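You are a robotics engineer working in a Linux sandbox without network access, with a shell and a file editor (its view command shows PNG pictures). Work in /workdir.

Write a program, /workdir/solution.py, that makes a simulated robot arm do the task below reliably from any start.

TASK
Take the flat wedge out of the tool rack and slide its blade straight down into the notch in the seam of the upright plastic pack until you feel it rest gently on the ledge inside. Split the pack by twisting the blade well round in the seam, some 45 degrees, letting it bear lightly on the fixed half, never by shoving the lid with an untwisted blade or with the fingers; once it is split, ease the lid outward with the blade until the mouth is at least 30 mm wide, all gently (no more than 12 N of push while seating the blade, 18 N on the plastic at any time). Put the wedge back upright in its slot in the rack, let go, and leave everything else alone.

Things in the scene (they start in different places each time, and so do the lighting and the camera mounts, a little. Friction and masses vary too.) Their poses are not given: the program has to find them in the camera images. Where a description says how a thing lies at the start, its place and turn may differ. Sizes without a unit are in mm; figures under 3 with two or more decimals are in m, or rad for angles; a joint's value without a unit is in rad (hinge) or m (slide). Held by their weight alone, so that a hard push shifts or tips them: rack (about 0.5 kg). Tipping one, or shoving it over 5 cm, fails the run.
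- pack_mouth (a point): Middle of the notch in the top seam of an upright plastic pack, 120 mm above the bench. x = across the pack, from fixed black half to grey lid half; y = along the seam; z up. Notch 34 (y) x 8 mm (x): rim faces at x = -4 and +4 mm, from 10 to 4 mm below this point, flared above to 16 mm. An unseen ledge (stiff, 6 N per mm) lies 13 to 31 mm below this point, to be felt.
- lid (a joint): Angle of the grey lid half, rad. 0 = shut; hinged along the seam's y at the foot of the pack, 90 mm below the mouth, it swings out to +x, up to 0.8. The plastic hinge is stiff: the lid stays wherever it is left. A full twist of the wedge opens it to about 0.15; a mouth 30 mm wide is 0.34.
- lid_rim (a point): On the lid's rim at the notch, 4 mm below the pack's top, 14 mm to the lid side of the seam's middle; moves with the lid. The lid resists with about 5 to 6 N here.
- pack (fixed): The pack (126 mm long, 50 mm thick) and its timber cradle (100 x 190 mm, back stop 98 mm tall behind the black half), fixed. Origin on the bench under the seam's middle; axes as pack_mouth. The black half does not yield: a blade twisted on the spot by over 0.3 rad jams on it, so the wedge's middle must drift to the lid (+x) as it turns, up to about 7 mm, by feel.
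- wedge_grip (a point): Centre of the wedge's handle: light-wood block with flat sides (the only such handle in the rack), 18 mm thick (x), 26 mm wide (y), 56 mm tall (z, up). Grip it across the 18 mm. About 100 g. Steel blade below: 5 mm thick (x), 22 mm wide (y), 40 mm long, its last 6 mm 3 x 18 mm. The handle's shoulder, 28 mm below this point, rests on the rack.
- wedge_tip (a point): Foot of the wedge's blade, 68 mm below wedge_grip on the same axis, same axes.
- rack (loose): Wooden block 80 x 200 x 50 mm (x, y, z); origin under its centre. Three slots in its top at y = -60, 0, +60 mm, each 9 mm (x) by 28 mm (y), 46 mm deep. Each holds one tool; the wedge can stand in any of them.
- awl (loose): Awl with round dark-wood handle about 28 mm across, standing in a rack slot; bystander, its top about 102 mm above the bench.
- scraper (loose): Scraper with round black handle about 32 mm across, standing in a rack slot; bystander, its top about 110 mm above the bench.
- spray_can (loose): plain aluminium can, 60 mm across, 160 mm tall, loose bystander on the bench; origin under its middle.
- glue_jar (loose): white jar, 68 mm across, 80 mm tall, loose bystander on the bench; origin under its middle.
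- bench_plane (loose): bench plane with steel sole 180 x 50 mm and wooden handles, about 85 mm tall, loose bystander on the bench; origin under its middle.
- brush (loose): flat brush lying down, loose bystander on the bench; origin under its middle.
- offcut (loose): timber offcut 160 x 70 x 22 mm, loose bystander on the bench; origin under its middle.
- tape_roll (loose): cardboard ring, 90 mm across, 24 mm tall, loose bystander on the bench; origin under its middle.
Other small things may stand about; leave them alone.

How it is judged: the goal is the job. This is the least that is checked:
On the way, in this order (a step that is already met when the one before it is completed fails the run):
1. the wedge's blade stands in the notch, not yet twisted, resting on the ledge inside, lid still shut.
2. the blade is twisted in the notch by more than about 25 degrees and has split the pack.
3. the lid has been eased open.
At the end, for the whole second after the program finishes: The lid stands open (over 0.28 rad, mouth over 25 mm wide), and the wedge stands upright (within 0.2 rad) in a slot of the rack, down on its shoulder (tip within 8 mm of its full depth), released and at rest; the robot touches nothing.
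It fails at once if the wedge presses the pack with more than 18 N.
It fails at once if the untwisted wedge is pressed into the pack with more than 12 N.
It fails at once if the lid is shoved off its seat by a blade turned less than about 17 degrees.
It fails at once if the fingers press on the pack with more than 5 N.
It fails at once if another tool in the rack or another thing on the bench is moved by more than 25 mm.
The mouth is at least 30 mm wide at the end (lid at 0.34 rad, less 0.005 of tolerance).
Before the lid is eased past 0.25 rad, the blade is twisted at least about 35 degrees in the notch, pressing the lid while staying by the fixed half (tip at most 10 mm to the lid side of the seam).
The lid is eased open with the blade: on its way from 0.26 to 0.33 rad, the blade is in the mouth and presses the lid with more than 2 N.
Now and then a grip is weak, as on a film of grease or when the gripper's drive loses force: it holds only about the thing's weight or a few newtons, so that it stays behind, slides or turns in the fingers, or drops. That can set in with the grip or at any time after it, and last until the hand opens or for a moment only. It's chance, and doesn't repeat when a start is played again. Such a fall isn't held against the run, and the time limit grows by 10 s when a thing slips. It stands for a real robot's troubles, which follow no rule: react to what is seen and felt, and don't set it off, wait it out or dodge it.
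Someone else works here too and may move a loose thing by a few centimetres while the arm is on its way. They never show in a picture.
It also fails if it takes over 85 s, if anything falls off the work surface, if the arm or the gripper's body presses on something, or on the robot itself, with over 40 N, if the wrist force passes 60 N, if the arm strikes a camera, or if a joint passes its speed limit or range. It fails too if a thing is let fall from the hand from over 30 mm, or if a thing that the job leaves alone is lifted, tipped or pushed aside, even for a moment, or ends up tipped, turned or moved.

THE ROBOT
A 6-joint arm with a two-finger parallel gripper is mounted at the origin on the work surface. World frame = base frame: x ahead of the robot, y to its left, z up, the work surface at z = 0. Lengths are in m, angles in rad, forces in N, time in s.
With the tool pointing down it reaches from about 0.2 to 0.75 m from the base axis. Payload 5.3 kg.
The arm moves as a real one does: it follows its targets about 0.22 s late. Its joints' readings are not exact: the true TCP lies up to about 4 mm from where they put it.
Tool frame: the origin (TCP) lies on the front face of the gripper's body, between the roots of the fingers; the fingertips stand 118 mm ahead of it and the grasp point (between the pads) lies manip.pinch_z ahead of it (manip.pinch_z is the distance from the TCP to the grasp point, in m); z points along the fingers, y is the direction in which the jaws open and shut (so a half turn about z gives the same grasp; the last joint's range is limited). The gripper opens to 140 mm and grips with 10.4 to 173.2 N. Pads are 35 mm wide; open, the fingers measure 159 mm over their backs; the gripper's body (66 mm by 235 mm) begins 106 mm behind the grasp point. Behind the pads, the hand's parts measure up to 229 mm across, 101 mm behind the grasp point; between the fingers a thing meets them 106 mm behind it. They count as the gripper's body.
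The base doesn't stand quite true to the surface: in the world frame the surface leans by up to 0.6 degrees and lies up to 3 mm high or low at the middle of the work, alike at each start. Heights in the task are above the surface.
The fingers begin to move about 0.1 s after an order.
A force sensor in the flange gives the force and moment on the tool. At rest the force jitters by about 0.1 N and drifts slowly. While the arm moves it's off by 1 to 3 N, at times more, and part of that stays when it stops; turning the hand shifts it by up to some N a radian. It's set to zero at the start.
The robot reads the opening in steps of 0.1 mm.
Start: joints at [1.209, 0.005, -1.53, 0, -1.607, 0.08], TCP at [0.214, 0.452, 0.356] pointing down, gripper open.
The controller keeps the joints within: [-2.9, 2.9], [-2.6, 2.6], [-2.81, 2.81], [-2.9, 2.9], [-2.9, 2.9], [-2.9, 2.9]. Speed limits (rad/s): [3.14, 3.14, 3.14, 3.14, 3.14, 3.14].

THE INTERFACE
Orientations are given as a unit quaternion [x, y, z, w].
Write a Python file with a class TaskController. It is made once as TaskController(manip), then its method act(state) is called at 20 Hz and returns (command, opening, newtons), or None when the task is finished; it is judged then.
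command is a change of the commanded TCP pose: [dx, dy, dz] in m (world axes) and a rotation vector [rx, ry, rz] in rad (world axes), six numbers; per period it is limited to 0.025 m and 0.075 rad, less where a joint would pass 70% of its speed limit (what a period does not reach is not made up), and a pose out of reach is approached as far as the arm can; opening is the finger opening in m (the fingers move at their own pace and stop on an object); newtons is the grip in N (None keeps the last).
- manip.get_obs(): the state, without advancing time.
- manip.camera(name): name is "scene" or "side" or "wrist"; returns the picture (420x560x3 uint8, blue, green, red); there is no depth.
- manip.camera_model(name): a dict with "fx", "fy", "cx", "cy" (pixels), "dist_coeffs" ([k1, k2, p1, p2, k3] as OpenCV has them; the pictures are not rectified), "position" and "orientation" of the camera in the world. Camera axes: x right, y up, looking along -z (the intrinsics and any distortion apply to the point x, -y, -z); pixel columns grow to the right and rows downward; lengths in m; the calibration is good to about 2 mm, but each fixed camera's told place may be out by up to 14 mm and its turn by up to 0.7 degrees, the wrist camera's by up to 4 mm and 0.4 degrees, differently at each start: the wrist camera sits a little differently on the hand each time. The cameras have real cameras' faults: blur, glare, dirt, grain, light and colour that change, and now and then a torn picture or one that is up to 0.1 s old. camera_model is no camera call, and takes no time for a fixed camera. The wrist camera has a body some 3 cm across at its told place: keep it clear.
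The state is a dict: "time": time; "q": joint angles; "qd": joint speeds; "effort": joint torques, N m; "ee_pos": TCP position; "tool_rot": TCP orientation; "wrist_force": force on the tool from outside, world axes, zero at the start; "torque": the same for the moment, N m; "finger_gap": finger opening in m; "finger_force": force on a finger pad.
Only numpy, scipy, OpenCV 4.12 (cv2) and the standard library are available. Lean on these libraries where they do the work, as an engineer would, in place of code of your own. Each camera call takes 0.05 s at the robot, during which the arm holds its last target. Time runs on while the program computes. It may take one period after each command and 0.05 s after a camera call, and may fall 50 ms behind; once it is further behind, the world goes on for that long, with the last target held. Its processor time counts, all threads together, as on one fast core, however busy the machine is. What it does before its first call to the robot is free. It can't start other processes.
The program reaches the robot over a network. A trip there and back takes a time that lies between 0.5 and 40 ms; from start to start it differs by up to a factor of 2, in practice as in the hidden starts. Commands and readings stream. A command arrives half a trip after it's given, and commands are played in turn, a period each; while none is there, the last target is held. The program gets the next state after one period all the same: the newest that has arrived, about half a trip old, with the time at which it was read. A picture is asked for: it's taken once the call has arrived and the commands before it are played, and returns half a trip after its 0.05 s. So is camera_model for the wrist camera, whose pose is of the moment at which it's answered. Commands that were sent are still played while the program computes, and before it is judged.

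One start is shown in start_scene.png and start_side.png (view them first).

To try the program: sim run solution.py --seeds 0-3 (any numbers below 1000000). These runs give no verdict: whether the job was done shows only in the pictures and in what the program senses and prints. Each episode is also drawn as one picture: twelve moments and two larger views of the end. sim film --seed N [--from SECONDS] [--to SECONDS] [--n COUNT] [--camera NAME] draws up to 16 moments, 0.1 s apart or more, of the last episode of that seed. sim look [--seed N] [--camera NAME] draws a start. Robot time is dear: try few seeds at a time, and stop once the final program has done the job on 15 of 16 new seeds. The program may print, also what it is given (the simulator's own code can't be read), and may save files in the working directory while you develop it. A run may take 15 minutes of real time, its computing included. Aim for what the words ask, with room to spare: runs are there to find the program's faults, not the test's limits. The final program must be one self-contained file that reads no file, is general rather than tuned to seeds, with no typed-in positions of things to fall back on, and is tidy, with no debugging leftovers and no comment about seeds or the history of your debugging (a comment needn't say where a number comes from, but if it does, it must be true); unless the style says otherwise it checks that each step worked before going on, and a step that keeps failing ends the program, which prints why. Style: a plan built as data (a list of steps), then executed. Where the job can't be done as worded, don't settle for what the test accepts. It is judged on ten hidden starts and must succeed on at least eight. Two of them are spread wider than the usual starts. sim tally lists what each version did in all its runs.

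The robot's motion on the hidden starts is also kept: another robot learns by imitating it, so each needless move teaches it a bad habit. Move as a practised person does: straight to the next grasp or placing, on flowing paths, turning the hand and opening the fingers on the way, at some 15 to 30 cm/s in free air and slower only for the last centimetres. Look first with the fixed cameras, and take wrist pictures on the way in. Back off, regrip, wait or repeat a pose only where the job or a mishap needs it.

View /workdir/start_scene.png

View /workdir/start_side.png

```bash
cd /workdir; ls -la; sim --help; sim run --help; sim look --help; sim film --help; nproc; python3 -V
```

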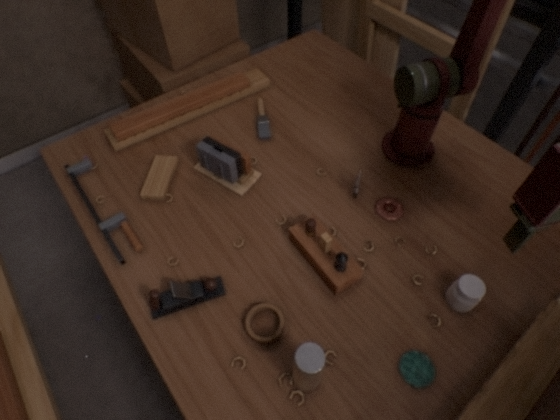

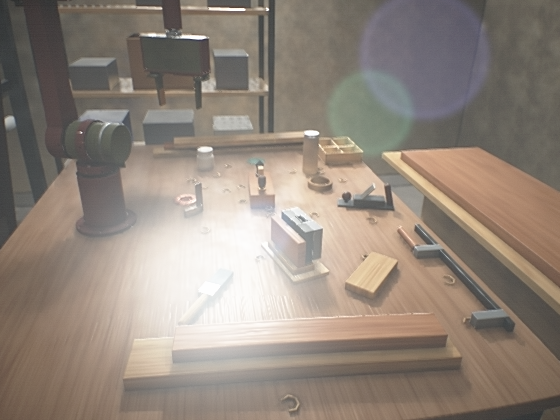

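```text
total 624
drwxr-xr-x  3 agent agent   4096 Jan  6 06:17 .
drwxr-xr-x 23 root  root    4096 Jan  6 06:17 ..
drwxr-xr-x  2 agent agent   4096 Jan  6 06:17 pics
-rw-r--r--  1 agent agent 326173 Jan  1  1970 start_scene.png
-rw-r--r--  1 agent agent 295813 Jan  1  1970 start_side.png
usage: sim [-h] {run,look,film,tally} ...

positional arguments:
  {run,look,film,tally}

options:
  -h, --help            show this help message and exit
usage: sim run [-h] [--seeds SEEDS] [--film] program

positional arguments:
  program

options:
  -h, --help     show this help message and exit
  --seeds SEEDS
  --film
usage: sim look [-h] [--seed SEED] [--camera CAMERA]

options:
  -h, --help       show this help message and exit
  --seed SEED
  --camera CAMERA
usage: sim film [-h] [--seed SEED] [--from START] [--to STOP] [--n N]
                [--camera CAMERA]

options:
  -h, --help       show this help message and exit
  --seed SEED
  --from START
  --to STOP
  --n N
  --camera CAMERA
4
Python 3.13.15
```

```bash
cd /workdir; for s in 0 1 2 3; do sim look --seed $s; done; sim look --seed 0 --camera wrist; ls -la pics; python3 -c "import cv2,scipy,numpy;print(cv2.__version__,scipy.__version__,numpy.__version__)"; pip list 2>/dev/null
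```

```text
picture: /workdir/pics/look_1.png
picture: /workdir/pics/look_2.png
picture: /workdir/pics/look_3.png
picture: /workdir/pics/look_4.png
picture: /workdir/pics/look_5.png
total 1652
drwxr-xr-x 2 agent agent   4096 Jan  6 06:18 .
drwxr-xr-x 3 agent agent   4096 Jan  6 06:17 ..
-rw-r--r-- 1 agent agent 339190 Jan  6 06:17 look_1.png
-rw-r--r-- 1 agent agent 342428 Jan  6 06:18 look_2.png
-rw-r--r-- 1 agent agent 335043 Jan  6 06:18 look_3.png
-rw-r--r-- 1 agent agent 326385 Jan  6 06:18 look_4.png
-rw-r--r-- 1 agent agent 335606 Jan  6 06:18 look_5.png
4.12.0 1.16.1 2.3.5
```

```bash
cd /workdir; python3 -c "
import cv2,numpy as np
I=[cv2.imread(f'pics/look_{i}.png') for i in range(1,6)]
print([i.shape for i in I])
I.append(I[0]*0)
cv2.imwrite('m.png',np.vstack([np.hstack(I[:3]),np.hstack(I[3:])]))"
```

View /workdir/m.png

```text
[(420, 560, 3), (420, 560, 3), (420, 560, 3), (420, 560, 3), (420, 560, 3)]
```

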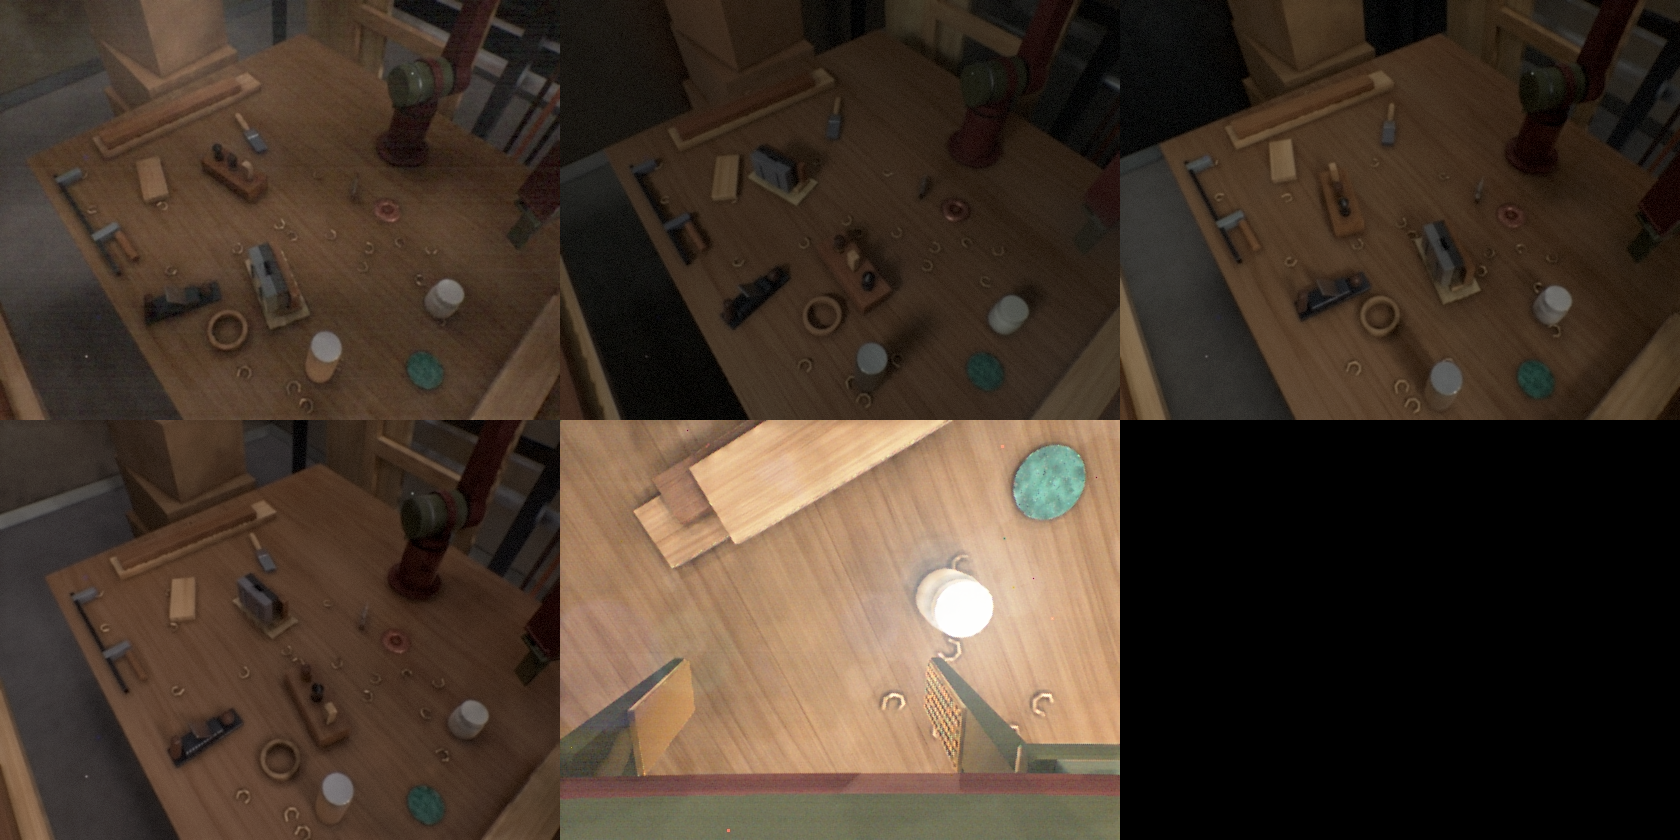

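```bash
cd /workdir; mkdir -p dev data; cat > dev/probe0.py <<'E'
import numpy as np, pickle, time, os
class TaskController:
    def __init__(s, m):
        s.m=m
    def act(s, st):
        m=s.m
        d={'state':st,'pinch':m.pinch_z}
        for c in ('scene','side','wrist'):
            d[c]=[m.camera(c) for _ in range(3)]; d[c+'_m']=m.camera_model(c)
            print(c,d[c+'_m'])
        print(st,m.pinch_z,[a for a in dir(m) if not a.startswith('_')], os.getcwd())
        pickle.dump(d,open('/workdir/data/p0_%d.pkl'%(time.time()*1000),'wb'))
        return None
E
time sim run dev/probe0.py --seeds 0-1; ls data pics
```

```text
seed 0: ran (1.81 s)
  peaks (forces smoothed over 0.04 s; joint_speed as a share of its limit): {'wrist_N': 0.05, 'joint_speed': 0.0}
  printed:
    scene {'fx': 376.075, 'fy': 375.90000000000003, 'cx': 280.375, 'cy': 209.85, 'dist_coeffs': array([-0.028 ,  0.0185,  0.    ,  0.    ,  0.    ]), 'position': array([0.86461666, 0.41222577, 0.86740356]), 'orientation': array([0.10935658, 0.29080102, 0.89177844, 0.32894849])}
    side {'fx': 424.375, 'fy': 424.375, 'cx': 271.625, 'cy': 191.5625, 'dist_coeffs': array([ 0.16, -0.22,  0.  ,  0.  ,  0.  ]), 'position': array([ 0.28909452, -1.20977844,  0.62594178]), 'orientation': array([ 0.54419851, -0.04561485, -0.0792603 ,  0.83395748])}
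    wrist {'fx': 369.36666666666673, 'fy': 369.36666666666673, 'cx': 276.93333333333334, 'cy': 209.61666666666667, 'dist_coeffs': array([0.043, 0.   , 0.   , 0.   , 0.   ]), 'position': array([0.26952378, 0.52761397, 0.44747902]), 'orientation': array([-0.13771806,  0.03065985, -0.21644021,  0.96604728])}
    {'time': 0.0, 'q': array([ 1.20919374e+00,  5.59926686e-03, -1.53024429e+00,  1.60763565e-04,
           -1.60670112e+00,  8.01955257e-02]), 'qd': array([ 0.00139804, -0.00093946, -0.00312014, -0.00098071, -0.00234136,
           -0.00012156]), 'effort': array([ 2.89600405e-01, -2.84124849e+01,  2.83796811e+01, -1.62498870e+00,
            8.31208348e-03,  1.36638980e-02]), 'ee_pos': array([0.21367045, 0.45187815, 0.35592982]), 'tool_rot': array([ 8.44855059e-01,  5.34995044e-01, -4.28743992e-04,  2.21854055e-04]), 'wrist_force': array([0., 0., 0.]), 'torque': array([-6.67417568e-05, -9.39077840e-04,  5.68057952e-04]), 'finger_force': 0.0, 'finger_gap': 0.140346} 0.1064 ['MotionError', 'camera', 'camera_model', 'get_obs', 'pinch_z'] /workdir
seed 1: ran (1.8 s)
  peaks (forces smoothed over 0.04 s; joint_speed as a share of its limit): {'wrist_N': 0.05, 'joint_speed': 0.0}
  printed:
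    scene {'fx': 376.075, 'fy': 375.90000000000003, 'cx': 280.375, 'cy': 209.85, 'dist_coeffs': array([-0.028 ,  0.0185,  0.    ,  0.    ,  0.    ]), 'position': array([0.85229017, 0.43528655, 0.85999968]), 'orientation': array([0.08765559, 0.29115532, 0.90177693, 0.30715379])}
    side {'fx': 424.375, 'fy': 424.375, 'cx': 271.625, 'cy': 191.5625, 'dist_coeffs': array([ 0.16, -0.22,  0.  ,  0.  ,  0.  ]), 'position': array([ 0.30582239, -1.21318555,  0.62287798]), 'orientation': array([ 0.54757452, -0.04270244, -0.06556195,  0.8330908 ])}
    wrist {'fx': 369.36666666666673, 'fy': 369.36666666666673, 'cx': 276.93333333333334, 'cy': 209.61666666666667, 'dist_coeffs': array([0.043, 0.   , 0.   , 0.   , 0.   ]), 'position': array([0.26952924, 0.52761057, 0.44747921]), 'orientation': array([-0.1377184 ,  0.03065993, -0.2164402 ,  0.96604723])}
    {'time': 0.0, 'q': array([ 1.20919570e+00,  5.60106041e-03, -1.53024702e+00,  1.58815523e-04,
           -1.60670057e+00,  8.02007022e-02]), 'qd': array([-0.00065517,  0.00050791, -0.00268223,  0.00013143,  0.00337209,
            0.00246912]), 'effort': array([  0.29694547, -28.45690048,  28.39644508,  -1.61995858,
             0.0457409 ,   0.0316573 ]), 'ee_pos': array([0.21366997, 0.45187793, 0.35592767]), 'tool_rot': array([ 8.44855938e-01,  5.34993654e-01, -4.29744802e-04,  2.23826508e-04]), 'wrist_force': array([0., 0., 0.]), 'torque': array([0.01088445, 0.00725588, 0.00410138]), 'finger_force': 0.0, 'finger_gap': 0.140346} 0.1064 ['MotionError', 'camera', 'camera_model', 'get_obs', 'pinch_z'] /workdir
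2 run
data:
p0_1799216326271.pkl
p0_1799216326341.pkl

pics:
look_1.png
look_2.png
look_3.png
look_4.png
look_5.png

real	0m15.402s
user	0m0.065s
sys	0m0.025s
```

```bash
cd /workdir; sim run dev/probe0.py --seeds 2-13 | grep -c ran; python3 -c "
import cv2,numpy as np,pickle,glob
from scipy.spatial.transform import Rotation as R
D=[pickle.load(open(f,'rb')) for f in sorted(glob.glob('data/p0*'))]
for c in ('scene','side'):
  I=[np.mean(d[c],0) for d in D[:12]]
  I=[(255*np.clip(i/np.percentile(i,99.5),0,1)**(0.7 if c=='scene' else 1.2)).astype('u1') for i in I]
  cv2.imwrite(c+'.png',np.vstack([np.hstack(I[k:k+4]) for k in (0,4,8)]))
d=D[0];s=d['state'];T=R.from_quat(s['tool_rot']);m=d['wrist_m']
print(T.inv().apply(m['position']-s['ee_pos']),(T.inv()*R.from_quat(m['orientation'])).as_matrix(),T.as_matrix())
"
```

View /workdir/scene.png

View /workdir/side.png

```text
12
[ 0.09225612  0.01810798 -0.09164215] [[ 1.03435256e-03  9.60456193e-01  2.78429221e-01]
 [ 9.99999359e-01 -8.65279148e-04 -7.30128765e-04]
 [-4.60337695e-04  2.78429797e-01 -9.60456473e-01]] [[ 4.27563211e-01  9.03985323e-01 -4.86653372e-04]
 [ 9.03984938e-01 -4.27563480e-01 -8.38023791e-04]
 [-9.65636417e-04 -8.16191755e-05 -9.99999530e-01]]
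```

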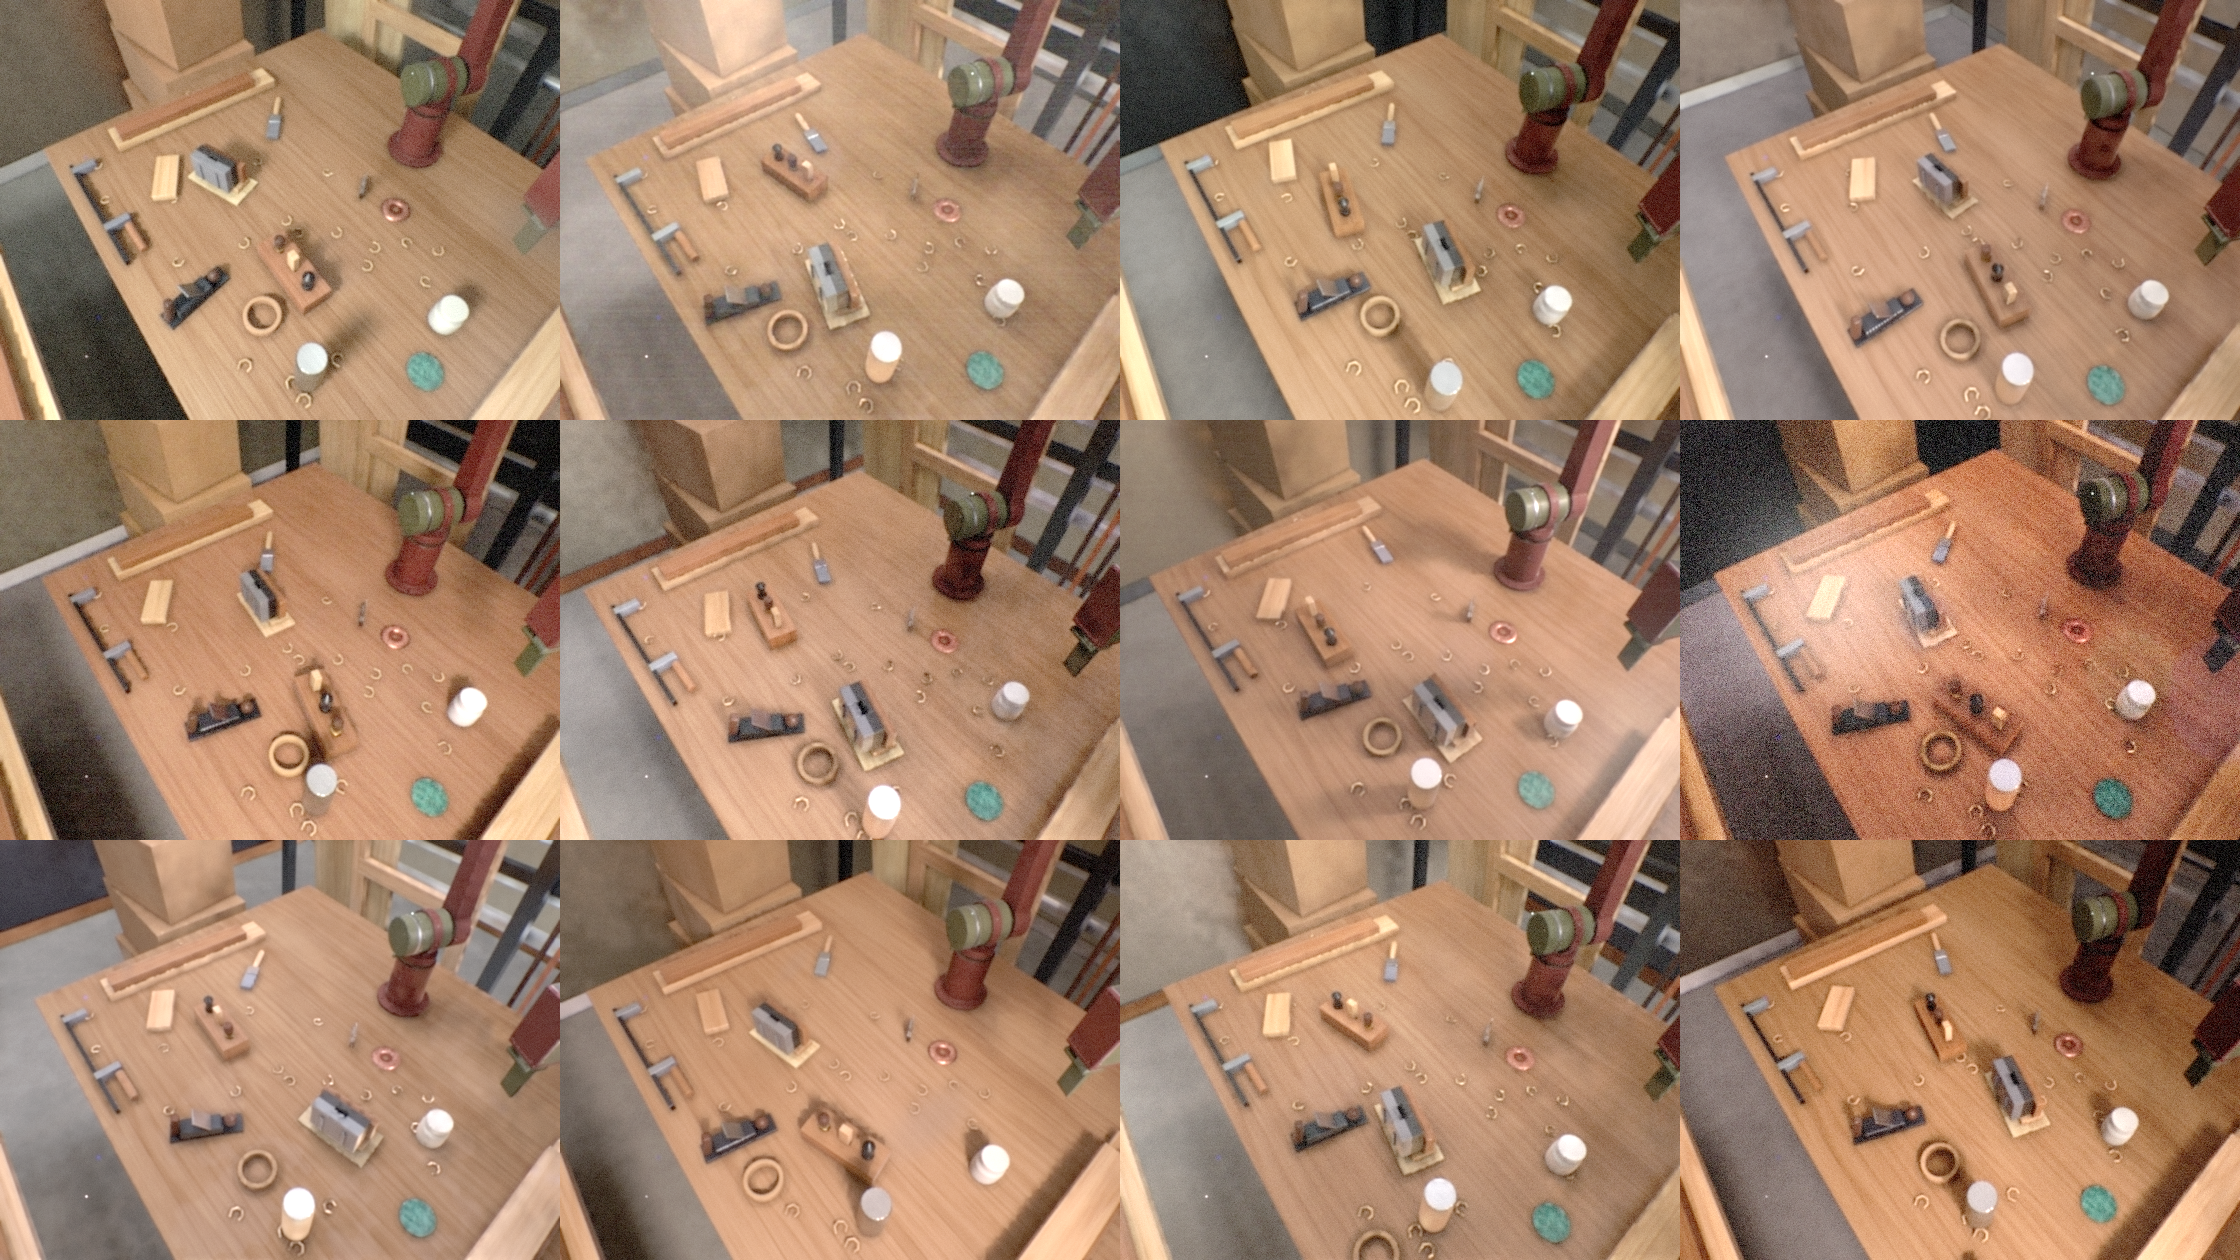

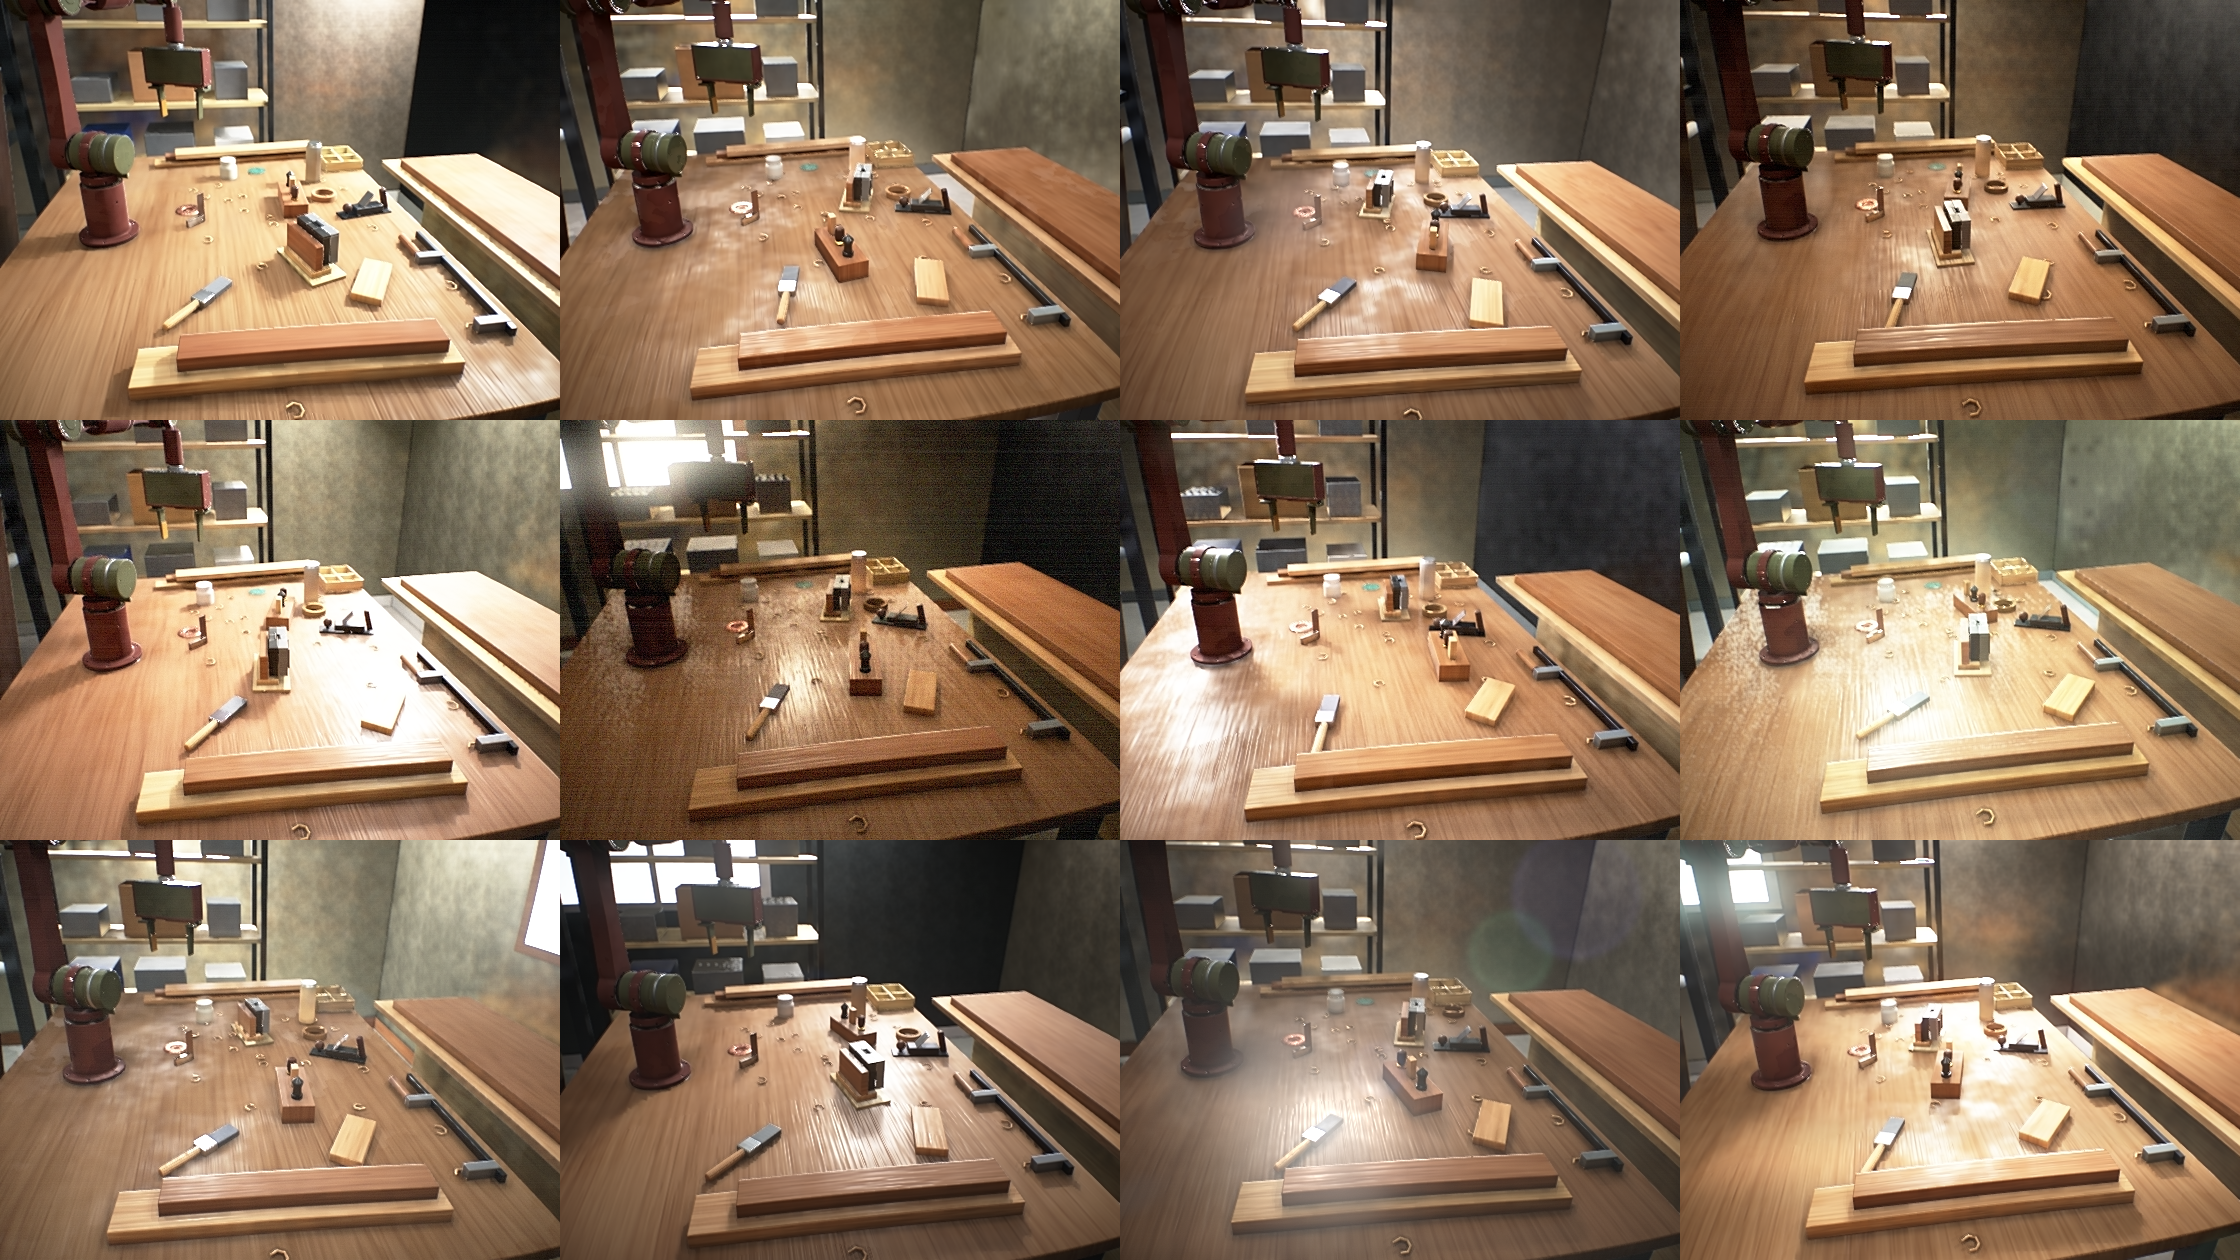

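```bash
cd /workdir; cat > dev/cam.py <<'E'
import numpy as np, cv2
from scipy.spatial.transform import Rotation as R
class Cam:
    def __init__(s,m):
        s.K=np.array([[m['fx'],0,m['cx']],[0,m['fy'],m['cy']],[0,0,1]]);s.d=np.array(m['dist_coeffs'],float)
        s.p=np.array(m['position']);s.R=R.from_quat(m['orientation']).as_matrix()@np.diag([1,-1,-1])
    def proj(s,P):
        P=(np.asarray(P,float).reshape(-1,3)-s.p)@s.R
        return cv2.projectPoints(P,np.zeros(3),np.zeros(3),s.K,s.d)[0].reshape(-1,2)
    def ray(s,uv):
        x=cv2.undistortPoints(np.array(uv,float).reshape(-1,1,2),s.K,s.d).reshape(-1,2)
        return np.c_[x,np.ones(len(x))]@s.R.T
    def hit(s,uv,z):
        r=s.ray(uv);return s.p+r*((z-s.p[2])/r[:,2:])
E
python3 -c "
import sys;sys.path.insert(0,'dev')
from cam import *
import pickle,glob
D=[pickle.load(open(f,'rb')) for f in sorted(glob.glob('data/p0*'))]
c=Cam(D[1]['scene_m']);print(c.p,c.hit([268,266],.12),c.hit([233,172],.05))
c=Cam(D[0]['scene_m']);print(c.p,c.hit([218,155],.12),c.hit([296,270],.05))
"
cat > dev/probe1.py <<'E'
import numpy as np, pickle, time, os
from scipy.spatial.transform import Rotation as R
def down(yaw): return R.from_euler('z',yaw)*R.from_euler('x',np.pi)
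class TaskController:
    def __init__(s, m):
        s.m=m; s.g=None; s.log=[];s.pics=[];s.op=0.06
    def act(s, st):
        s.st=st
        if s.g is None:
            s.p=st['ee_pos'].copy(); s.R=R.from_quat(st['tool_rot']); s.g=s.run()
        s.log.append((st,s.p.copy(),s.R.as_quat()))
        return next(s.g,None)
    def move(s,p,r,T):
        p0,r0=s.p.copy(),s.R; rv=(r*r0.inv()).as_rotvec(); n=int(T*20)
        for i in range(1,n+1):
            u=i/n;u=u**3*(10-15*u+6*u*u)
            pn=p0+u*(np.array(p)-p0); rn=R.from_rotvec(rv*u)*r0
            c=np.r_[pn-s.p,(rn*s.R.inv()).as_rotvec()]; s.p,s.R=pn,rn
            yield c,s.op,40
    def wait(s,T):
        for i in range(int(T*20)): yield np.zeros(6),s.op,40
    def pic(s):
        s.pics.append((s.m.camera('wrist'),s.m.camera_model('wrist'),s.m.get_obs()))
    def run(s):
        for p,yaw in [((.52,.2,.36),1.57),((.52,.2,.28),1.57),((.52,.17,.26),0),((.50,.2,.26),-1),((.5,-.2,.36),1.57),((.5,-.2,.28),1.57),((.5,-.2,.26),0)]:
            yield from s.move(p,down(yaw),2.5)
            yield from s.wait(.7)
            s.pic()
        pickle.dump((s.pics,s.log),open('/workdir/data/p1.pkl','wb'))
E
```

```text
[0.86461666 0.41222577 0.86740356] [[0.62824702 0.09811976 0.12      ]] [[ 0.48941347 -0.23326013  0.05      ]]
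[0.85229017 0.43528655 0.85999968] [[ 0.56909001 -0.24208316  0.12      ]] [[0.59421791 0.12922758 0.05      ]]
```

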